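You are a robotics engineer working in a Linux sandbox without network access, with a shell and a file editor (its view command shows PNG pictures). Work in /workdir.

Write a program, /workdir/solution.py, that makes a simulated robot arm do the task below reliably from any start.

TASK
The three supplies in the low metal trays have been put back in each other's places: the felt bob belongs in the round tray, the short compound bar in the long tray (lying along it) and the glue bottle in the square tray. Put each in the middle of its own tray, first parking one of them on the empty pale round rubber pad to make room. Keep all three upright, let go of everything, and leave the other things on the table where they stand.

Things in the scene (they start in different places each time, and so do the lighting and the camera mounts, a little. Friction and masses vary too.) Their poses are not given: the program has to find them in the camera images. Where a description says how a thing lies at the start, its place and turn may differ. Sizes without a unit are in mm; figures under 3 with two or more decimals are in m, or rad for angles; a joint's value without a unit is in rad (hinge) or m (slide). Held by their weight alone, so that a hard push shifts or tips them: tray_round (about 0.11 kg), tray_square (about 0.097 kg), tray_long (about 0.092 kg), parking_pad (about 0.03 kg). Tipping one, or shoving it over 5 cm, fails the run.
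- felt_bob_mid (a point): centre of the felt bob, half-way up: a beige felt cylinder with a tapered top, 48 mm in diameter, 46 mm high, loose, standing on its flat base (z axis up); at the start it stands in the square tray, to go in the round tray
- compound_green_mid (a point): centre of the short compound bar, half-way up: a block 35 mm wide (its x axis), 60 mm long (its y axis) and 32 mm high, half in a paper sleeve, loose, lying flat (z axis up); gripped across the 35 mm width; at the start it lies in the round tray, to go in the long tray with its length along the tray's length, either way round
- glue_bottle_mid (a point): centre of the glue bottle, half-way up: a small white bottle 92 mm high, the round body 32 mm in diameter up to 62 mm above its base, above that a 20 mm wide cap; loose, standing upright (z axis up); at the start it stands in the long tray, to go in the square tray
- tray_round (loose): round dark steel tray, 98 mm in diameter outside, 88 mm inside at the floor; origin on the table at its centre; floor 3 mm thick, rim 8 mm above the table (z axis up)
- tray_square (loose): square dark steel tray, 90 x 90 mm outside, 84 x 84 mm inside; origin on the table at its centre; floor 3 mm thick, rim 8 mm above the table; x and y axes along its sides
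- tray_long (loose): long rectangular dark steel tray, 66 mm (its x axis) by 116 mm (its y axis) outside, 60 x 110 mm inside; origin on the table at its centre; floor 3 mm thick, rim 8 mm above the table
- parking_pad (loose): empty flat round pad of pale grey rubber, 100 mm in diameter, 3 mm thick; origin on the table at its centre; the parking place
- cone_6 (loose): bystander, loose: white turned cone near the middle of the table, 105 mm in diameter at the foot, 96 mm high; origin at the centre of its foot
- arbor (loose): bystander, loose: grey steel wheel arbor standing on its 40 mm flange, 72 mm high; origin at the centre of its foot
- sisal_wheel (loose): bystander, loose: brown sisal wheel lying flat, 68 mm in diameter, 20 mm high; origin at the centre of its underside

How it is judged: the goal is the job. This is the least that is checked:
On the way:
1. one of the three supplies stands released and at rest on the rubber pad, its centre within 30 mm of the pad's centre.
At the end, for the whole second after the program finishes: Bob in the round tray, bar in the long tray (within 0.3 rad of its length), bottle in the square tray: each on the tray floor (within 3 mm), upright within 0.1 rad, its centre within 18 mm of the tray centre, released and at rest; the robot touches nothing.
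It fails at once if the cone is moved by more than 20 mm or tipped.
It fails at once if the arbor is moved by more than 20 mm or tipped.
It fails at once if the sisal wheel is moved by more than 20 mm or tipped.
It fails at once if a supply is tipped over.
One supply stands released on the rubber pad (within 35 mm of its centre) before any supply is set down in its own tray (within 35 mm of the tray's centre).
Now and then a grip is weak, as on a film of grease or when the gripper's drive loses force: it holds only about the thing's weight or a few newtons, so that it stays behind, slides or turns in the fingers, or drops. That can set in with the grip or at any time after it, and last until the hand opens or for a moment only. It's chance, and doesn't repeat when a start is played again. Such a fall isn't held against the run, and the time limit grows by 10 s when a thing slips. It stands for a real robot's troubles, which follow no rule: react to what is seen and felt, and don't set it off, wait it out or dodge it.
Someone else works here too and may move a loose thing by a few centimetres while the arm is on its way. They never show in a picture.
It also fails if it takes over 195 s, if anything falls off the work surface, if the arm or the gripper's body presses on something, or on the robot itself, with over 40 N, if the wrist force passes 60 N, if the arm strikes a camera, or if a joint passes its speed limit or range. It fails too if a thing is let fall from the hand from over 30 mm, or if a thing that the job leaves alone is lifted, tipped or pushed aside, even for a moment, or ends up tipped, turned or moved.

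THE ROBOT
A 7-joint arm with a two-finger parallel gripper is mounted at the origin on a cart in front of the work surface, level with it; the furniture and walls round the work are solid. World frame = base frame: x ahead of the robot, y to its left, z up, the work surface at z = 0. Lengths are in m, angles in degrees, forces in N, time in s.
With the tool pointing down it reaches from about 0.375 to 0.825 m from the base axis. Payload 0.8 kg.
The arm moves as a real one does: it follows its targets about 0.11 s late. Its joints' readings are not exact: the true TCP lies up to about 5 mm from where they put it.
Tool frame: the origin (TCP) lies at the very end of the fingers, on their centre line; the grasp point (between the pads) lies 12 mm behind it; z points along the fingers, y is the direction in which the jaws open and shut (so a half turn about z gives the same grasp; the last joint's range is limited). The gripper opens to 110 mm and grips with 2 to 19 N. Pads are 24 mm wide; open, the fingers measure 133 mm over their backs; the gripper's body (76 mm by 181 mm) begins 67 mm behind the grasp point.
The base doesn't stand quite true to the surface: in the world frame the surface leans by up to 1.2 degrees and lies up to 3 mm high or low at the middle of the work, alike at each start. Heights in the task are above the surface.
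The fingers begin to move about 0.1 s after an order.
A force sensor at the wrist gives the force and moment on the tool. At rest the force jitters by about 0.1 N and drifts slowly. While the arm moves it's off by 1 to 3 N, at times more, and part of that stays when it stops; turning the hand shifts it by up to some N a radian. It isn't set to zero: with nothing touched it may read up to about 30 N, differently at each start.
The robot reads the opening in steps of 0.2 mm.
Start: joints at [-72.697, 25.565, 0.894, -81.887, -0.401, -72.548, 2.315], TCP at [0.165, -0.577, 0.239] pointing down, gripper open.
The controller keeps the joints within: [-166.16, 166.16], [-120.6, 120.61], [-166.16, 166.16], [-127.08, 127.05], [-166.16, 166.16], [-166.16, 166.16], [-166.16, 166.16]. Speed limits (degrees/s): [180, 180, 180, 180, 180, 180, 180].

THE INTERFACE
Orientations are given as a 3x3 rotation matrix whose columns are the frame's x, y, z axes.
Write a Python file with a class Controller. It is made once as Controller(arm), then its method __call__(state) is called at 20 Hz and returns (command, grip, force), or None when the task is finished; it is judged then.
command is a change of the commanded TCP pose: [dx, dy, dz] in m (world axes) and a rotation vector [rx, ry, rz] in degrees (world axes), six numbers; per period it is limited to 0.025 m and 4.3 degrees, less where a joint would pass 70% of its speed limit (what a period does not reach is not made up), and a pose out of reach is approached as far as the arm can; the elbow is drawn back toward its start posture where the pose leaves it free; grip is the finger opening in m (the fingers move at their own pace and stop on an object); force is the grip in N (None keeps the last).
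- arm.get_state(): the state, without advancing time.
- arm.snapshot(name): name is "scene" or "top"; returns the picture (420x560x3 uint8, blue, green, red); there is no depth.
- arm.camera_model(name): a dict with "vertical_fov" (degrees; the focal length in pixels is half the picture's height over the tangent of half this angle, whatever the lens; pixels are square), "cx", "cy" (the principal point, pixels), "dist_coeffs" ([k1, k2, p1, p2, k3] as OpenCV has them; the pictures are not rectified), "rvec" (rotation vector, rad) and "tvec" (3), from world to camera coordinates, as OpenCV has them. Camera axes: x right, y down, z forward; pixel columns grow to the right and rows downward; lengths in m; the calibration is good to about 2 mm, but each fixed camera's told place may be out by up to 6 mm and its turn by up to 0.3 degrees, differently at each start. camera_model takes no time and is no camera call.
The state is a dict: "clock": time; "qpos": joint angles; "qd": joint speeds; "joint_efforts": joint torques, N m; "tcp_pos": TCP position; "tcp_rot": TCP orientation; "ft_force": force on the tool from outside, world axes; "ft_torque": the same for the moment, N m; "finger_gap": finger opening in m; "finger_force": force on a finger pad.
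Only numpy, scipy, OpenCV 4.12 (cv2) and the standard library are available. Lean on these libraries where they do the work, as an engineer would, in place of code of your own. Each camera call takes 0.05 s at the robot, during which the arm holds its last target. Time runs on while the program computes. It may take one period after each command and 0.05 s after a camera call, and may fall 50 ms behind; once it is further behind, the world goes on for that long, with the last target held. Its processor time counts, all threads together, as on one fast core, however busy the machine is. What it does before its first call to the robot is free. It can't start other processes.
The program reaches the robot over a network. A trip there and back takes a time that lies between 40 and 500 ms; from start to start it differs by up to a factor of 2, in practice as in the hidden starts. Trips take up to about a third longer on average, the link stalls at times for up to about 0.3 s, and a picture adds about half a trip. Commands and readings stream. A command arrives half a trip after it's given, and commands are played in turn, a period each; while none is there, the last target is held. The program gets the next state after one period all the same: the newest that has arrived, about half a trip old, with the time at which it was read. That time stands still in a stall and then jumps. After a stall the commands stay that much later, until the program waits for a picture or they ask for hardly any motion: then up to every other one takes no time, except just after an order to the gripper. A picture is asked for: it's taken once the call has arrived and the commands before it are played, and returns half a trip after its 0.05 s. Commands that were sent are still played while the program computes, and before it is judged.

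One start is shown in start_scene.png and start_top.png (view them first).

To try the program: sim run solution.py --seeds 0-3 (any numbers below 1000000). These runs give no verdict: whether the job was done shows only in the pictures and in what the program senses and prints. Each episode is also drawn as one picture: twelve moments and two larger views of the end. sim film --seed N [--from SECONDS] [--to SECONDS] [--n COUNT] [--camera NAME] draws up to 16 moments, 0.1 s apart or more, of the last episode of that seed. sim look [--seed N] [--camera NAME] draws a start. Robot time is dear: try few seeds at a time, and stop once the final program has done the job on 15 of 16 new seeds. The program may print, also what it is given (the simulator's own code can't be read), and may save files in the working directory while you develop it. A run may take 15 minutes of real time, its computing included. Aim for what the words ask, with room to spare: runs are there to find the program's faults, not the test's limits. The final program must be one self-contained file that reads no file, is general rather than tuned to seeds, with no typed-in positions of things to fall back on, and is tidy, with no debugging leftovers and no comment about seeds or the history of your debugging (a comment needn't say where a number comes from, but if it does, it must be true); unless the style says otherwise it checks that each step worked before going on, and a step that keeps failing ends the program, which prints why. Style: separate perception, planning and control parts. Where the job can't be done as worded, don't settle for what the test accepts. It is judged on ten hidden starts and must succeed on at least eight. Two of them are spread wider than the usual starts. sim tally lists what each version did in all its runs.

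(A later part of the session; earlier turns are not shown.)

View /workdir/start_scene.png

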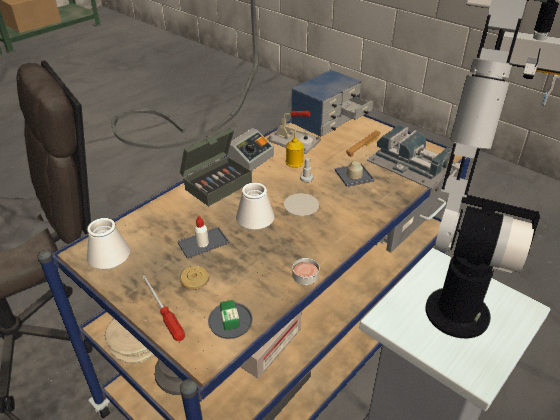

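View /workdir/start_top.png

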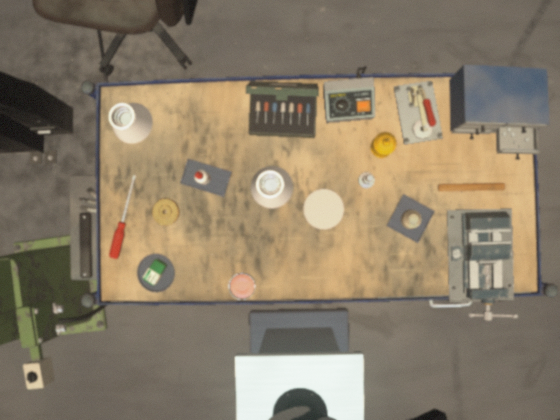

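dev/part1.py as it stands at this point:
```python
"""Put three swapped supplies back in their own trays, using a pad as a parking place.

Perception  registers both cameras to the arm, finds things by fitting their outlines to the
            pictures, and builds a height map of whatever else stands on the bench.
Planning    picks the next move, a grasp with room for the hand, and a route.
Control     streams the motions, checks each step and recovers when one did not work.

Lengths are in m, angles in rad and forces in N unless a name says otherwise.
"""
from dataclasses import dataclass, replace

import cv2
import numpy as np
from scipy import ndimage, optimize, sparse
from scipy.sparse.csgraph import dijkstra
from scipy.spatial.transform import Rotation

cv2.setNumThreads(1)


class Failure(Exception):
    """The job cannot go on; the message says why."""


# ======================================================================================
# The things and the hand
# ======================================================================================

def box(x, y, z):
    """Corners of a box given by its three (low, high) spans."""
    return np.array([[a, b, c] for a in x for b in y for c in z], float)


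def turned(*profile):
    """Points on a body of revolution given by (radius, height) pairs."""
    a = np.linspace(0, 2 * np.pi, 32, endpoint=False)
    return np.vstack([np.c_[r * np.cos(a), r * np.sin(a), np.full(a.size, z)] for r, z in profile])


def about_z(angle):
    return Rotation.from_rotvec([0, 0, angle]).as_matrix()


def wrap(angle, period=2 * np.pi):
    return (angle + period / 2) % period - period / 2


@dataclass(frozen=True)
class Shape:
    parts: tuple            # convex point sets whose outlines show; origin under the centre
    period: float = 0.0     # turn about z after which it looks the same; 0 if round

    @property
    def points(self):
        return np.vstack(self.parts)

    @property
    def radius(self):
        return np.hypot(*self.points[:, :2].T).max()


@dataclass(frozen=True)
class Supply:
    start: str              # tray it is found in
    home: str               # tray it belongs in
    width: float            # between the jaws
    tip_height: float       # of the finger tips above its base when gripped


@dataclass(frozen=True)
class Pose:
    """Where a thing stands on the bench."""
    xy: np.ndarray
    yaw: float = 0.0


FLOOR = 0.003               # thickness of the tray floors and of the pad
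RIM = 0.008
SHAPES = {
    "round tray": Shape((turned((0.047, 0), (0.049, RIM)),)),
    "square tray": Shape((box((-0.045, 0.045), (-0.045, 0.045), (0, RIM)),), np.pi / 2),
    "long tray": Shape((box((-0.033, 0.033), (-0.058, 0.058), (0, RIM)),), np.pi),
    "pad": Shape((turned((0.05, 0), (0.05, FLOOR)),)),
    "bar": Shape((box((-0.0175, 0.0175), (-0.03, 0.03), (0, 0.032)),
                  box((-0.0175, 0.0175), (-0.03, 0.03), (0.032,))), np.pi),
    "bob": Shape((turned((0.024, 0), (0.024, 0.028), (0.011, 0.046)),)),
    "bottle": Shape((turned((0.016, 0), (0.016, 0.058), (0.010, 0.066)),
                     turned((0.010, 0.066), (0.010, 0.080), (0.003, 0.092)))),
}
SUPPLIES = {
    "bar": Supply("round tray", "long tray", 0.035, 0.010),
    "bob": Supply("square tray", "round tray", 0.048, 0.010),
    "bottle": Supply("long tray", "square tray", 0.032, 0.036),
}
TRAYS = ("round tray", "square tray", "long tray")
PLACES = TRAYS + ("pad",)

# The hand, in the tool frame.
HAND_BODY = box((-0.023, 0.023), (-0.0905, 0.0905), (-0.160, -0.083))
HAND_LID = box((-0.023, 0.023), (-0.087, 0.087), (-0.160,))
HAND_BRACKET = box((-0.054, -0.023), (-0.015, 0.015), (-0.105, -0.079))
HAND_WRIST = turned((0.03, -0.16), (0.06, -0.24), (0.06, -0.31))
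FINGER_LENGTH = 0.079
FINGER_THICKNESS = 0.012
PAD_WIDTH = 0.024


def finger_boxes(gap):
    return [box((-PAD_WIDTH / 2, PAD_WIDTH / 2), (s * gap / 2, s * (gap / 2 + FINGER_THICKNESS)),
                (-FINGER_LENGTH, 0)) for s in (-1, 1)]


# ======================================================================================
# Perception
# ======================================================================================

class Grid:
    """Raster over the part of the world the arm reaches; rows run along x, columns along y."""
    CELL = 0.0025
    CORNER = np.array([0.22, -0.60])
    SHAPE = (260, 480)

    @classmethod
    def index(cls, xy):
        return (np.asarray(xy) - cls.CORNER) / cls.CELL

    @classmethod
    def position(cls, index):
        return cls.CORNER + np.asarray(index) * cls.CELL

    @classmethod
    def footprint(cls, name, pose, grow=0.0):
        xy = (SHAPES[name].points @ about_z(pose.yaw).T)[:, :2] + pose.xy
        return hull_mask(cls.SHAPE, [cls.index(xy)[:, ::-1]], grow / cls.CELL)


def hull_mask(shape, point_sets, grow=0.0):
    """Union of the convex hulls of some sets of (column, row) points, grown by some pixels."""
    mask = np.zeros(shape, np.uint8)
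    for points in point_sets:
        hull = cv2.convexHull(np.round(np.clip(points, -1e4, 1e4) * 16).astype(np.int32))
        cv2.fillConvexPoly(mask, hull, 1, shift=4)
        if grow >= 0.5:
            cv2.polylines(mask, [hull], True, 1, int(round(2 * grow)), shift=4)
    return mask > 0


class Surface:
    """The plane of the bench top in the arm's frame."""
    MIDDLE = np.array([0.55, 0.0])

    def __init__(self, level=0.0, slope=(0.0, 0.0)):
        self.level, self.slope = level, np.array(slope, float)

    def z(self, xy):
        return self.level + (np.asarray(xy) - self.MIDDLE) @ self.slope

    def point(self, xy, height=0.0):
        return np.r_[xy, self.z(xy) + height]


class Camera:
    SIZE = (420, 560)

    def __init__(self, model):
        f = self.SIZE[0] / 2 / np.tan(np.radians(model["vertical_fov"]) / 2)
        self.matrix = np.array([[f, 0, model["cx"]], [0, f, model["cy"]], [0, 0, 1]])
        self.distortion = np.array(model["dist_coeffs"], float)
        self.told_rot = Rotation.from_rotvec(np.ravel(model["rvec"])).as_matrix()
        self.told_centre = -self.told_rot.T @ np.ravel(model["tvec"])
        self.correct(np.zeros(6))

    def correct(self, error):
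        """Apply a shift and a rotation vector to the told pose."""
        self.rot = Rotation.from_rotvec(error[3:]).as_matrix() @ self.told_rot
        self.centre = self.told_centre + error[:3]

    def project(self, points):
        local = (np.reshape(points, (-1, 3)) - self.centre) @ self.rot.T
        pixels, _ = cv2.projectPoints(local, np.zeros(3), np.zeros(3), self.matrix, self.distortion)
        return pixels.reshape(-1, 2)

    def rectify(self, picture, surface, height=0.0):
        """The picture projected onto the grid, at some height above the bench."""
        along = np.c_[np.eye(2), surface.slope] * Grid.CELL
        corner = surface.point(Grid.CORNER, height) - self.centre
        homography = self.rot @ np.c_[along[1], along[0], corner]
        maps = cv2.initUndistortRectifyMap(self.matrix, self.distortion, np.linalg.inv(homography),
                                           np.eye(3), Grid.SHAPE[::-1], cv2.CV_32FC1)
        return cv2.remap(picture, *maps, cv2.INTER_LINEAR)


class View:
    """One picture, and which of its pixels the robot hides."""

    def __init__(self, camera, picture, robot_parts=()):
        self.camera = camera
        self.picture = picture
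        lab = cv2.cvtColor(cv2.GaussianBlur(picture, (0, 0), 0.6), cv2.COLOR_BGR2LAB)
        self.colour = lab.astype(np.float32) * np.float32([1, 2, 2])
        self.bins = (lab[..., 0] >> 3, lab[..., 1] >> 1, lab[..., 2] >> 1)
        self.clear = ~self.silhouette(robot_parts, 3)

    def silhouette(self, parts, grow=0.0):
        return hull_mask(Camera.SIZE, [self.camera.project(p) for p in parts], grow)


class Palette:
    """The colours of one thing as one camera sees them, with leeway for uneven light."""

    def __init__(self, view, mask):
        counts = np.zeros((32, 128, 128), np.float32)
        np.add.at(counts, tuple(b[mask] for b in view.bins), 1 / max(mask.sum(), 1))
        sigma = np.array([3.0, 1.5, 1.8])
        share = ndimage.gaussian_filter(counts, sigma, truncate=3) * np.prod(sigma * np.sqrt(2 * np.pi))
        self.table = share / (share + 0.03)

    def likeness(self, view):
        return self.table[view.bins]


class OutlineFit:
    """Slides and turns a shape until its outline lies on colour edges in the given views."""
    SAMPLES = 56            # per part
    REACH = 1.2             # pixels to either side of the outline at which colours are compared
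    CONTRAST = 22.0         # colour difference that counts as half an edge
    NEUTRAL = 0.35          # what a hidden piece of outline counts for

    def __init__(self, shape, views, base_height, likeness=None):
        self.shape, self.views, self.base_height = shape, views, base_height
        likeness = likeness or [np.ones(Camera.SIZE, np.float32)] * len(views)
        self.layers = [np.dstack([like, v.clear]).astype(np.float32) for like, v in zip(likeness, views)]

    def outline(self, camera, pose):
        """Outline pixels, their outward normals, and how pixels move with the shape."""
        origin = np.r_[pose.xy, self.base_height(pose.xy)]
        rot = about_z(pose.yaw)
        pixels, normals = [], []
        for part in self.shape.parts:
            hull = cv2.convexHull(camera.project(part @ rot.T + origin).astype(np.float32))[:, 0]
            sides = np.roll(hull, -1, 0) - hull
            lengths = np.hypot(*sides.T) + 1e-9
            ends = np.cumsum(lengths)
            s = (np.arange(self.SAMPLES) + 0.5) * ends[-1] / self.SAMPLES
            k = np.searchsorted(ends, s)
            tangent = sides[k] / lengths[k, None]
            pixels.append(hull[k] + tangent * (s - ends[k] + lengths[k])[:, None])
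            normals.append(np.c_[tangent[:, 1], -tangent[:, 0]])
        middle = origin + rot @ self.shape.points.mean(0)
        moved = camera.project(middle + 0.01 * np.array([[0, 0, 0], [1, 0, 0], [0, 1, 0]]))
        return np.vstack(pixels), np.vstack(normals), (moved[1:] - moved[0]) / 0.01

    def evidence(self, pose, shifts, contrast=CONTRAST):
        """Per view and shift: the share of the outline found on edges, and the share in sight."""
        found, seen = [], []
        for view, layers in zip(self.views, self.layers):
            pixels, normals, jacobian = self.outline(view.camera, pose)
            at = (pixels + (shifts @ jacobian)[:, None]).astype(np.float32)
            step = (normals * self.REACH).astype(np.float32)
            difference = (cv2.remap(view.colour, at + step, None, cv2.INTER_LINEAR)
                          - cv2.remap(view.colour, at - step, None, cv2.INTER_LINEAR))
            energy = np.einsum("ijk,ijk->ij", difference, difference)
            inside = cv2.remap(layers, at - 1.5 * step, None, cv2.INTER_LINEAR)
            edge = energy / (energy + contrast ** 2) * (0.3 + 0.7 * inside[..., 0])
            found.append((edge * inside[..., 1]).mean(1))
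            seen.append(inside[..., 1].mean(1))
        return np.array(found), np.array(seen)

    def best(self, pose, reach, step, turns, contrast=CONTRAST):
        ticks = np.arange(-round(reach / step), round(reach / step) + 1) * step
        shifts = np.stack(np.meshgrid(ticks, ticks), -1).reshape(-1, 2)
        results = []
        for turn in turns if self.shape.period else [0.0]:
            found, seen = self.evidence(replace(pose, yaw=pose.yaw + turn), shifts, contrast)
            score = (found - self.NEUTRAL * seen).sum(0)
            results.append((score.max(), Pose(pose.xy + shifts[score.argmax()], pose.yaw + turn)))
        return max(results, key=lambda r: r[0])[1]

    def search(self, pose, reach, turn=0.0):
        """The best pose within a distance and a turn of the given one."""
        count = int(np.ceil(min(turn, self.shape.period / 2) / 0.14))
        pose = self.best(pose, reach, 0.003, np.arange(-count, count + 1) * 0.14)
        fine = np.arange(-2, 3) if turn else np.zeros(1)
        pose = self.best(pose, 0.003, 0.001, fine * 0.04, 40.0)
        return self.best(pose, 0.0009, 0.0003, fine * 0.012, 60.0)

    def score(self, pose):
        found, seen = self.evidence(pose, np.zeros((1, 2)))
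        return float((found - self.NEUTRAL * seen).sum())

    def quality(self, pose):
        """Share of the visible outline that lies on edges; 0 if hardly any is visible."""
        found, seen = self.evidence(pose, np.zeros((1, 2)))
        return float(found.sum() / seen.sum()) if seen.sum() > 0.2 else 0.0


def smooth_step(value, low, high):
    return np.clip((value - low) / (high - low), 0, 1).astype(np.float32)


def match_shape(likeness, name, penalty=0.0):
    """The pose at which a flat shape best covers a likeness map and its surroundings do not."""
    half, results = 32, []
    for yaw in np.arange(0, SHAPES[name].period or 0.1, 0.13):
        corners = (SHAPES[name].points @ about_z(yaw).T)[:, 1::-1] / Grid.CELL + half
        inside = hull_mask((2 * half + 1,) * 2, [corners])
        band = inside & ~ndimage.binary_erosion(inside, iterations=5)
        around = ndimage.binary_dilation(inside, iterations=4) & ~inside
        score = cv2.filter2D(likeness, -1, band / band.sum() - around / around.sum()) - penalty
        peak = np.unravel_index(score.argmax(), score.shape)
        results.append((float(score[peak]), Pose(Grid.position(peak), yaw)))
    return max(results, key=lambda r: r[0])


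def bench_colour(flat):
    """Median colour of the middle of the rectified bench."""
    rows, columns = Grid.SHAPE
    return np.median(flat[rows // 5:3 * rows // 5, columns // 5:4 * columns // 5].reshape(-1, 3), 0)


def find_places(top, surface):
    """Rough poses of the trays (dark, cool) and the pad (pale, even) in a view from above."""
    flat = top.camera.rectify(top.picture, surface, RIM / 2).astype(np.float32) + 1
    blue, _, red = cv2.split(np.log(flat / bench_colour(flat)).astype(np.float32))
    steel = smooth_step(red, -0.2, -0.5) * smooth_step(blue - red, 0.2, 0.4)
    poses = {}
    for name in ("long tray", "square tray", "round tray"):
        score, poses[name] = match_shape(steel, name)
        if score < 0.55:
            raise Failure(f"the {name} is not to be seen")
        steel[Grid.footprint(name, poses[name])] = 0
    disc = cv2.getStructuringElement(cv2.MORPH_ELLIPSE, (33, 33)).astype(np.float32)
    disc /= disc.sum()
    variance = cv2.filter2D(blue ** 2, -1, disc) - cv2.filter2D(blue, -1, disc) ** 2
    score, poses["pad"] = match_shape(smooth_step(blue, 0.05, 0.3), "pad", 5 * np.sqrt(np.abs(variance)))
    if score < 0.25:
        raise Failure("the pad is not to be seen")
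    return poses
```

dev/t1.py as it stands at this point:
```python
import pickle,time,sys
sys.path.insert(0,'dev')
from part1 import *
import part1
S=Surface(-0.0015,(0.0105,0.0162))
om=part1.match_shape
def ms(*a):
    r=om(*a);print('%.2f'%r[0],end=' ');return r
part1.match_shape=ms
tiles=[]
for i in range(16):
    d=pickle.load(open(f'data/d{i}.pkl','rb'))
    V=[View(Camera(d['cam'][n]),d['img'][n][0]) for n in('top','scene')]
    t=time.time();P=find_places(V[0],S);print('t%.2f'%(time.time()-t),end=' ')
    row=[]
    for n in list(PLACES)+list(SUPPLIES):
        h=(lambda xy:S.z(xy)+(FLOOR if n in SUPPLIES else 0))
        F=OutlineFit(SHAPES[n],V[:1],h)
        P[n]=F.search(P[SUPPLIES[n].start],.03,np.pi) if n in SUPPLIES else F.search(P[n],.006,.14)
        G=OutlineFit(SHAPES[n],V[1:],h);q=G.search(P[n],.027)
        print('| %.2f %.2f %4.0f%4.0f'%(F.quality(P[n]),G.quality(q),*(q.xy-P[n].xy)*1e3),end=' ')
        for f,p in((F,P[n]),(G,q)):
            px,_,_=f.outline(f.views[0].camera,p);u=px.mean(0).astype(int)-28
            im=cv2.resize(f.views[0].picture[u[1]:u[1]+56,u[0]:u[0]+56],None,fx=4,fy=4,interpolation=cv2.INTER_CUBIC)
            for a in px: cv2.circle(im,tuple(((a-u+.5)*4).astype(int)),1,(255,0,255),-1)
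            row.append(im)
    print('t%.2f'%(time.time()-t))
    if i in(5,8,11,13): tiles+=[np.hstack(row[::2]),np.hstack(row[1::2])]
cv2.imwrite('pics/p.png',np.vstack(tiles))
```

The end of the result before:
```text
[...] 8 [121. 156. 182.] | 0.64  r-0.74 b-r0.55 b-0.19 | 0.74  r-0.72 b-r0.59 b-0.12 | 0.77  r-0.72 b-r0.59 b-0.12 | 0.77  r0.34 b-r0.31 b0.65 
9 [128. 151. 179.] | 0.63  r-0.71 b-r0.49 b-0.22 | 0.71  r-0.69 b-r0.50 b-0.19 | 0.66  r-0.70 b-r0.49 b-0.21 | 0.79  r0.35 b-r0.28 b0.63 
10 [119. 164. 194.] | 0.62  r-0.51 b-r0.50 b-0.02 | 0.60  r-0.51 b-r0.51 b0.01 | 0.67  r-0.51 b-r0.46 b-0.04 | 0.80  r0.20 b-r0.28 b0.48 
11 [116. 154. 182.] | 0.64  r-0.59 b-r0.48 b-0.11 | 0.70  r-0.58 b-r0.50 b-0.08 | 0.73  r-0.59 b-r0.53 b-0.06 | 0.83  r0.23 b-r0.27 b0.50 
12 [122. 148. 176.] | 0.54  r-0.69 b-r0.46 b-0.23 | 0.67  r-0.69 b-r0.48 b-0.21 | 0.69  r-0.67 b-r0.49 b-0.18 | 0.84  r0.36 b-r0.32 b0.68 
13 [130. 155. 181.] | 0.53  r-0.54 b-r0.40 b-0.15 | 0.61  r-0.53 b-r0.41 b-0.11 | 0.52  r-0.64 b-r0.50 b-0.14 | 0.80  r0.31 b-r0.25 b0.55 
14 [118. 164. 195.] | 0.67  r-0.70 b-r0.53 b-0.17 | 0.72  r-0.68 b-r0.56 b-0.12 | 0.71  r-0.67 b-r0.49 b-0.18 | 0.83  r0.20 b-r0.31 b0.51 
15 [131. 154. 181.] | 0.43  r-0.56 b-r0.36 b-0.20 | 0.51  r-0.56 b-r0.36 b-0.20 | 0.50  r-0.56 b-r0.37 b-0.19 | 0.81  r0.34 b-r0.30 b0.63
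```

```bash
cd /workdir; python3 - <<'E'
s=open('dev/part1.py').read()
s=s.replace("steel = smooth_step(red, -0.2, -0.5) * smooth_step(blue - red, 0.2, 0.4)","steel = smooth_step(blue - 2 * red, 0.35, 0.85) * smooth_step(red, -0.1, -0.3)")
s=s.replace("""        inside = hull_mask((2 * half + 1,) * 2, [corners])
        band = inside & ~ndimage.binary_erosion(inside, iterations=5)
        around = ndimage.binary_dilation(inside, iterations=4) & ~inside
""","""        inside = hull_mask((2 * half + 1,) * 2, [corners])
        depth = ndimage.distance_transform_edt(inside)
        band = (depth > 1.5) & (depth < 6)
        around = ~inside & (ndimage.distance_transform_edt(~inside) < 4)
""").replace("if score < 0.55:","if score < 0.4:")
open('dev/part1.py','w').write(s)
E
python3 dev/t1.py
```

View /workdir/pics/p.png

```text
0.99 0.96 0.98 0.79 t0.17 | 0.85 0.80  -13  -0 | 0.78 0.78  -12  -3 | 0.83 0.79  -12  -3 | 0.81 0.72  -12  -0 | 0.83 0.61  -14   4 | 0.64 0.47  -12  -3 | 0.75 0.77  -15  -1 t0.24
0.91 0.97 0.97 0.91 t0.16 | 0.85 0.87    6  -4 | 0.85 0.83    5  -1 | 0.83 0.87    5  -3 | 0.81 0.75    7  -6 | 0.79 0.72    4  -3 | 0.73 0.46    5  -4 | 0.90 0.76    3  -0 t0.24
0.96 0.99 0.97 0.89 t0.16 | 0.86 0.84  -11  12 | 0.88 0.82  -10  13 | 0.84 0.80  -11   6 | 0.86 0.78   -9   8 | 0.88 0.75  -13  14 | 0.77 0.56  -11   9 | 0.82 0.79  -14   7 t0.24
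0.94 0.96 0.98 0.75 t0.16 | 0.87 0.88    6   3 | 0.90 0.86    6   2 | 0.81 0.86    7   3 | 0.87 0.75    6   3 | 0.87 0.72    4   6 | 0.74 0.50  -27   9 | 0.86 0.73    3   3 t0.24
0.93 0.98 0.95 0.89 t0.16 | 0.85 0.85    2  -6 | 0.85 0.82    6  -9 | 0.71 0.81    2  -4 | 0.92 0.89    4  -9 | 0.78 0.68   -0  -3 | 0.81 0.56    7 -10 | 0.82 0.77    0  -4 t0.24
0.95 0.97 0.97 0.82 t0.16 | 0.83 0.85    5  -0 | 0.81 0.83    7  -4 | 0.76 0.84    4  -1 | 0.90 0.89    9  -9 | 0.84 0.74   -2  -1 | 0.88 0.65    8  -5 | 0.86 0.79    2  -0 t0.23
0.94 0.92 0.90 0.66 t0.16 | 0.84 0.87   12   1 | 0.80 0.77   11   2 | 0.69 0.81   13   3 | 0.85 0.73   13   3 | 0.80 0.70   10   6 | 0.80 0.49   13  -1 | 0.84 0.79   10   3 t0.23
0.93 0.97 0.95 0.81 t0.16 | 0.86 0.83   -6   2 | 0.80 0.80   -5   1 | 0.76 0.80   -2   2 | 0.90 0.88   -1  -1 | 0.86 0.64   -7   6 | 0.87 0.58   -4   1 | 0.84 0.78   -4   2 t0.24
0.95 0.98 0.97 0.77 t0.16 | 0.89 0.84    7  -8 | 0.83 0.81    7  -7 | 0.79 0.83    8  -6 | 0.88 0.77    9  -8 | 0.88 0.68    5  -4 | 0.89 0.54    7  -6 | 0.90 0.77    5  -7 t0.23
0.94 0.95 0.96 0.78 t0.17 | 0.84 0.88   -9   1 | 0.75 0.79   -8   1 | 0.82 0.82   -8   1 | 0.89 0.83   -6   2 | 0.85 0.74  -10   4 | 0.86 0.70   -8   0 | 0.83 0.79  -11   2 t0.24
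0.95 0.95 0.95 0.85 t0.17 | 0.80 0.84    1  -3 | 0.85 0.82    2  -3 | 0.78 0.83    2  -2 | 0.78 0.73    5  -5 | 0.84 0.68   -1   1 | 0.73 0.46    3  -3 | 0.80 0.79    0  -1 t0.24
0.96 0.97 0.97 0.88 t0.17 | 0.84 0.82    5  -1 | 0.82 0.81    4  -0 | 0.86 0.85    6  -1 | 0.78 0.72    6  -1 | 0.82 0.68    4   3 | 0.68 0.62    5  -2 | 0.89 0.85    3   1 t0.24
0.86 0.95 0.92 0.85 t0.17 | 0.89 0.86    4 -13 | 0.84 0.89   -0  -8 | 0.80 0.88    1  -9 | 0.92 0.89    3 -11 | 0.81 0.71    0 -10 | 0.78 0.65    0 -10 | 0.80 0.73   -2  -8 t0.24
0.92 0.97 0.92 0.81 t0.16 | 0.85 0.89   -8  -7 | 0.73 0.75   -8  -8 | 0.86 0.86   -8  -9 | 0.85 0.74   -5 -11 | 0.81 0.70  -10  -4 | 0.77 0.55   -7 -10 | 0.82 0.79  -10  -7 t0.23
0.97 0.97 0.98 0.86 t0.16 | 0.85 0.83    5  -1 | 0.88 0.81    4  -0 | 0.79 0.78    6  -1 | 0.78 0.71    8  -3 | 0.88 0.66    2   3 | 0.77 0.48    7   0 | 0.85 0.77    2  -1 t0.24
0.94 0.92 0.92 0.82 t0.17 | 0.80 0.89   -8  -2 | 0.69 0.76   -6  -4 | 0.83 0.89  -10  -0 | 0.89 0.90   -6  -5 | 0.83 0.72  -10   3 | 0.75 0.62   -7  -5 | 0.82 0.81  -11   3 t0.24
```

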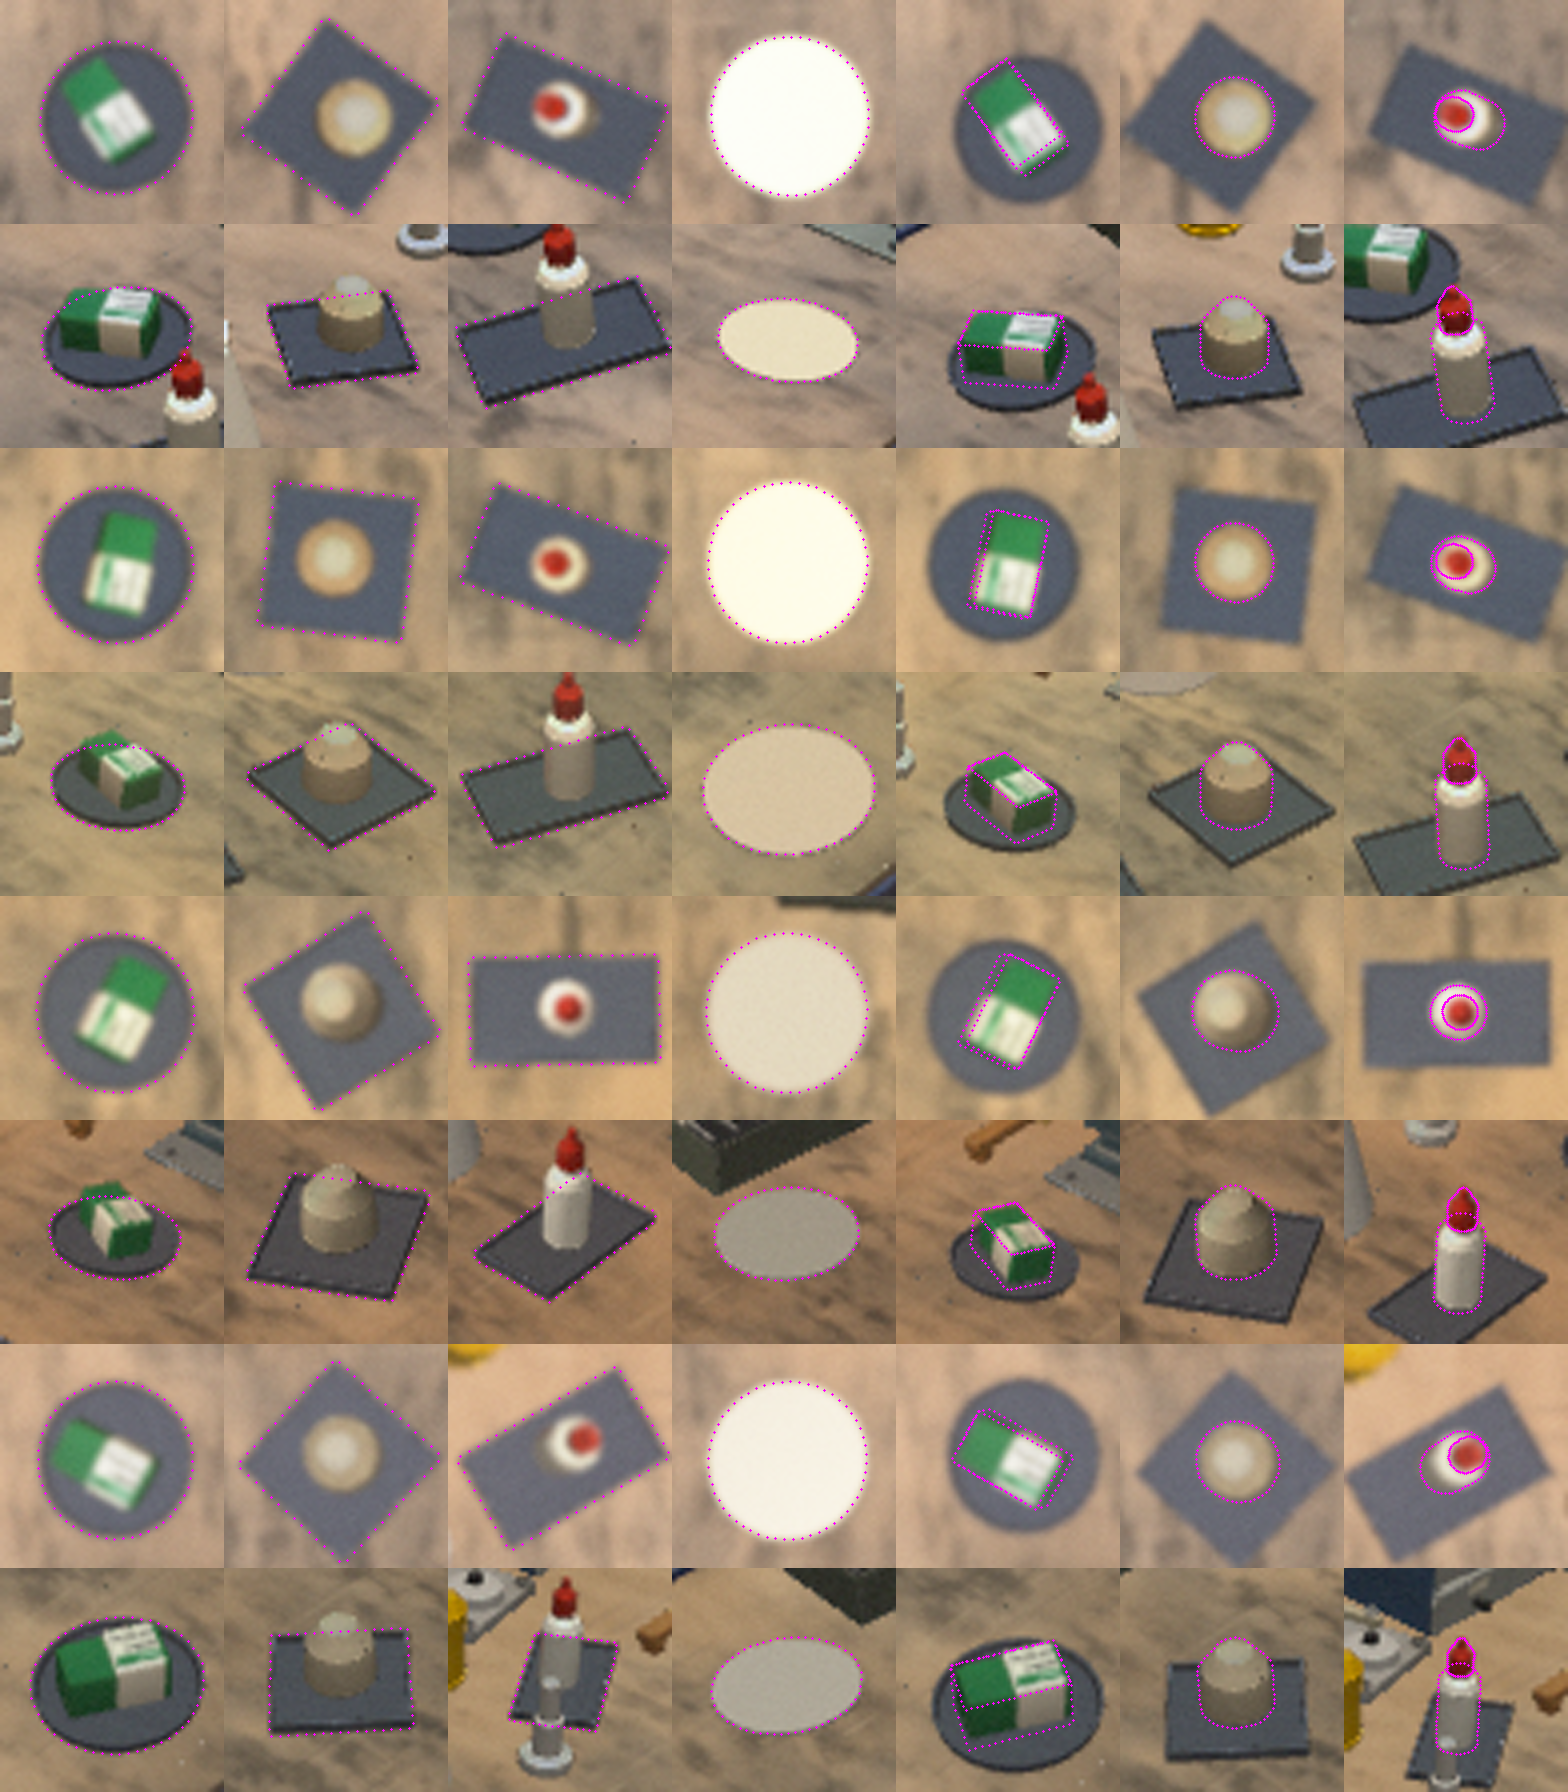

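```bash
cd /workdir; cat > dev/t3.py <<'E'
import pickle,time,sys
sys.path.insert(0,'dev')
from part1 import *
log,pics,cam=pickle.load(open('data/probe.pkl','rb'))
C={n:Camera(cam[n]) for n in cam}
tiles=[]
for n,k in(('scene',1),('top',2)):
  row=[]
  for p in pics[1:5]:
    st=p[0];R=st['tcp_rot'];t=st['tcp_pos']
    V=View(C[n],p[k],[HAND_WRIST@R.T+t])
    def mk(q):
        hx,hy,z0,z1,hl=q
        parts=[box((-hx,hx),(-hl,hl),(z0,))]+([box((-hx,hx),(-hy,hy),(z0,z1))] if n=='scene' else [])
        return OutlineFit(Shape(tuple(x@R.T for x in parts)),[V],lambda xy:t[2])
    q=np.array([.023,.0905,-.16,-.083,.087]);pose=mk(q).search(Pose(t[:2]),.03)
    for it in range(3):
      for j in ((0,1,3,4) if n=='scene' else (0,4)):
        best=[]
        for dq in np.arange(-.004,.0041,.0005):
            r=q.copy();r[j]+=dq;F=mk(r);pp=F.best(pose,.002,.0005,[0],80);best.append((F.evidence(pp,np.zeros((1,2)),80)[0].sum(),r,pp))
        _,q,pose=max(best,key=lambda b:b[0])
    F=mk(q);print(n,q*1e3,(pose.xy-t[:2])*1e3,F.quality(pose))
    px,_,_=F.outline(C[n],pose);u=px.mean(0).astype(int)-(55,45);f=7
    im=cv2.resize(p[k][u[1]:u[1]+110,u[0]:u[0]+110],None,fx=f,fy=f,interpolation=cv2.INTER_CUBIC)
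    for a in px: cv2.circle(im,tuple(((a-u+.5)*f).astype(int)),2,(255,0,255),-1)
    g=st['finger_gap'] if p is not pics[3] else .11
    for b in finger_boxes(g):
      for a in C[n].project(b[b[:,2]==0]@R.T+np.r_[pose.xy,t[2]]): cv2.circle(im,tuple(((a-u+.5)*f).astype(int)),2,(0,0,255),-1)
    row.append(im)
  tiles+=[np.hstack(row[:2]),np.hstack(row[2:])]
cv2.imwrite('pics/p.png',np.vstack(tiles[:3]))
E
python3 dev/t3.py
```

View /workdir/pics/p.png

```text
scene [  22.    87.  -160.   -85.    85.5] [ 8.6 -3. ] 0.8655038475990295
scene [  21.5   83.5 -160.   -82.    82. ] [6.6 0.8] 0.9054228067398071
scene [  21.5   89.  -160.   -85.    88. ] [ 8.2 -4.2] 0.8559500575065613
scene [  22.    85.5 -160.   -85.5   86. ] [8.1 0.6] 0.8652042150497437
top [  23.5   90.5 -160.   -83.    89.5] [ 4.  -2.9] 0.8233143091201782
top [  23.5   90.5 -160.   -83.    78.5] [12.7 -0.6] 0.9395252466201782
top [  23.    90.5 -160.   -83.    86.5] [5.7 4.8] 0.9529427289962769
top [  23.    90.5 -160.   -83.    87.5] [6.7 5.7] 0.9445357918739319
```

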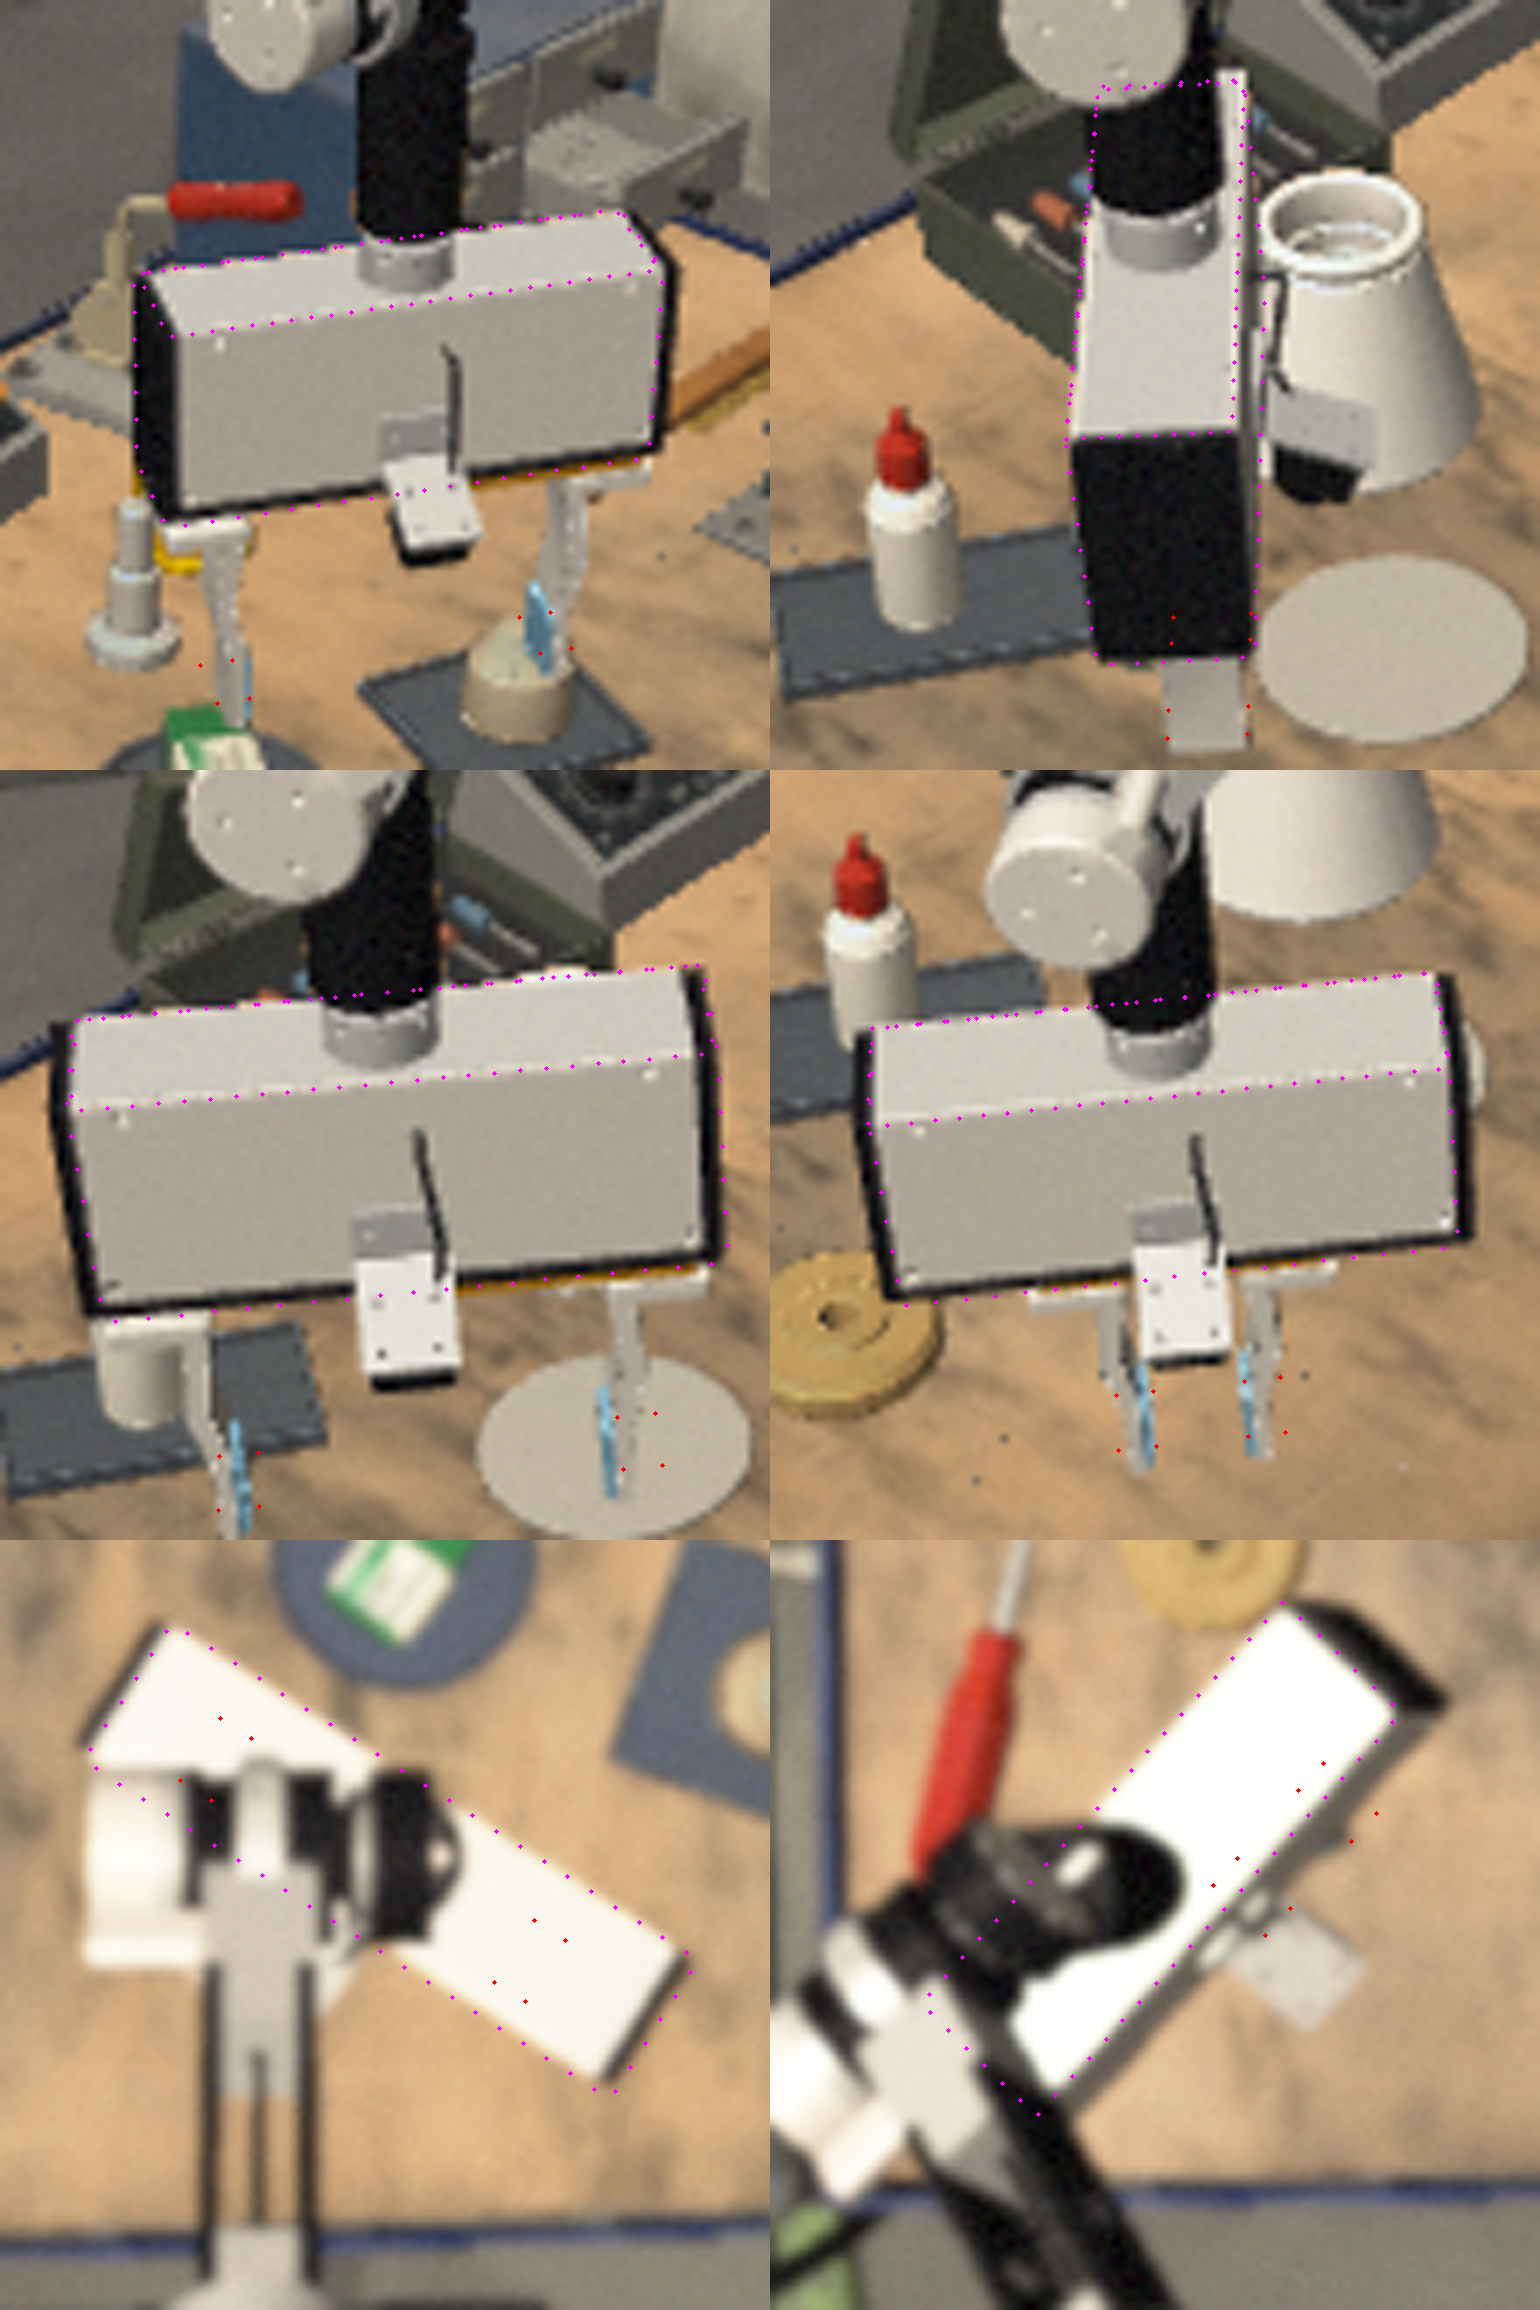

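```bash
cd /workdir; python3 - <<'E'
s=open('dev/part1.py').read()
a=s.index("HAND_BODY =");b=s.index("HAND_BRACKET =")
s=s[:a]+'''HAND_BODY = box((-0.023, 0.023), (-0.0905, 0.0905), (-0.165, -0.083))
HAND_LID = box((-0.0225, 0.0225), (-0.086, 0.086), (-0.165,))          # white, seen from above
HAND_FRONT = box((-0.0225,), (-0.086, 0.086), (-0.165, -0.093))        # white, seen from the side
'''+s[b:]
s=s.replace("HAND_WRIST = turned((0.03, -0.16), (0.06, -0.24), (0.06, -0.31))","HAND_WRIST = turned((0.018, -0.165), (0.022, -0.22), (0.055, -0.25), (0.055, -0.31))")
open('dev/part1.py','w').write(s)
E
cat > dev/t4.py <<'E'
import pickle,time,sys
sys.path.insert(0,'dev')
from part1 import *
S=Surface(-0.0015,(0.0105,0.0162))
def feat(p):
    l=np.log(p.astype(np.float32)+8);return np.dstack([l[...,0]-l[...,2],l[...,1]-(l[...,0]+l[...,2])/2,l.mean(2)])
rows=[]
for i in (0,6,8,13):
    d=pickle.load(open(f'data/d{i}.pkl','rb'))
    r=[]
    for n in('top','scene'):
        c=Camera(d['cam'][n]);flat=c.rectify(cv2.GaussianBlur(d['img'][n][0],(0,0),.8),S)
        f=feat(flat);R,Cc=Grid.SHAPE;x=f[R//5:3*R//5,Cc//5:4*Cc//5].reshape(-1,3)[::7]
        m=np.median(x,0);keep=(np.abs(x-m)<[.25,.06,.4]).all(1)
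        for _ in range(5):
            m=x[keep].mean(0);W=np.linalg.inv(np.linalg.cholesky(np.cov(x[keep].T)));keep=(((x-m)@W.T)**2).sum(1)<12
        print(i,n,m.round(2),x[keep].std(0).round(3),keep.mean())
        D=np.sqrt((((f-m)@W.T)**2).sum(2))
        r.append(cv2.applyColorMap(np.clip(D*25,0,255).astype(np.uint8),cv2.COLORMAP_JET)[::-1,::-1])
    rows.append(np.hstack(r))
cv2.imwrite('pics/p.png',cv2.resize(np.vstack(rows),None,fx=1.6,fy=1.6))
E
python3 dev/t4.py
```

View /workdir/pics/p.png

```text
0 top [-0.53  0.03  5.1 ] [0.037 0.009 0.075] 0.7882682869829399
0 scene [-0.47  0.03  4.98] [0.041 0.005 0.081] 0.7733115213835008
6 top [-0.32  0.    5.02] [0.04  0.005 0.082] 0.771441925683571
6 scene [-0.32  0.01  4.86] [0.04  0.005 0.083] 0.7466697826594999
8 top [-0.38  0.04  5.06] [0.045 0.006 0.089] 0.782425800420659
8 scene [-0.36  0.07  4.95] [0.041 0.006 0.083] 0.7363870063098855
13 top [-0.32  0.    5.08] [0.039 0.004 0.08 ] 0.813040430007011
13 scene [-0.36  0.04  4.84] [0.042 0.006 0.088] 0.7840616966580977
```

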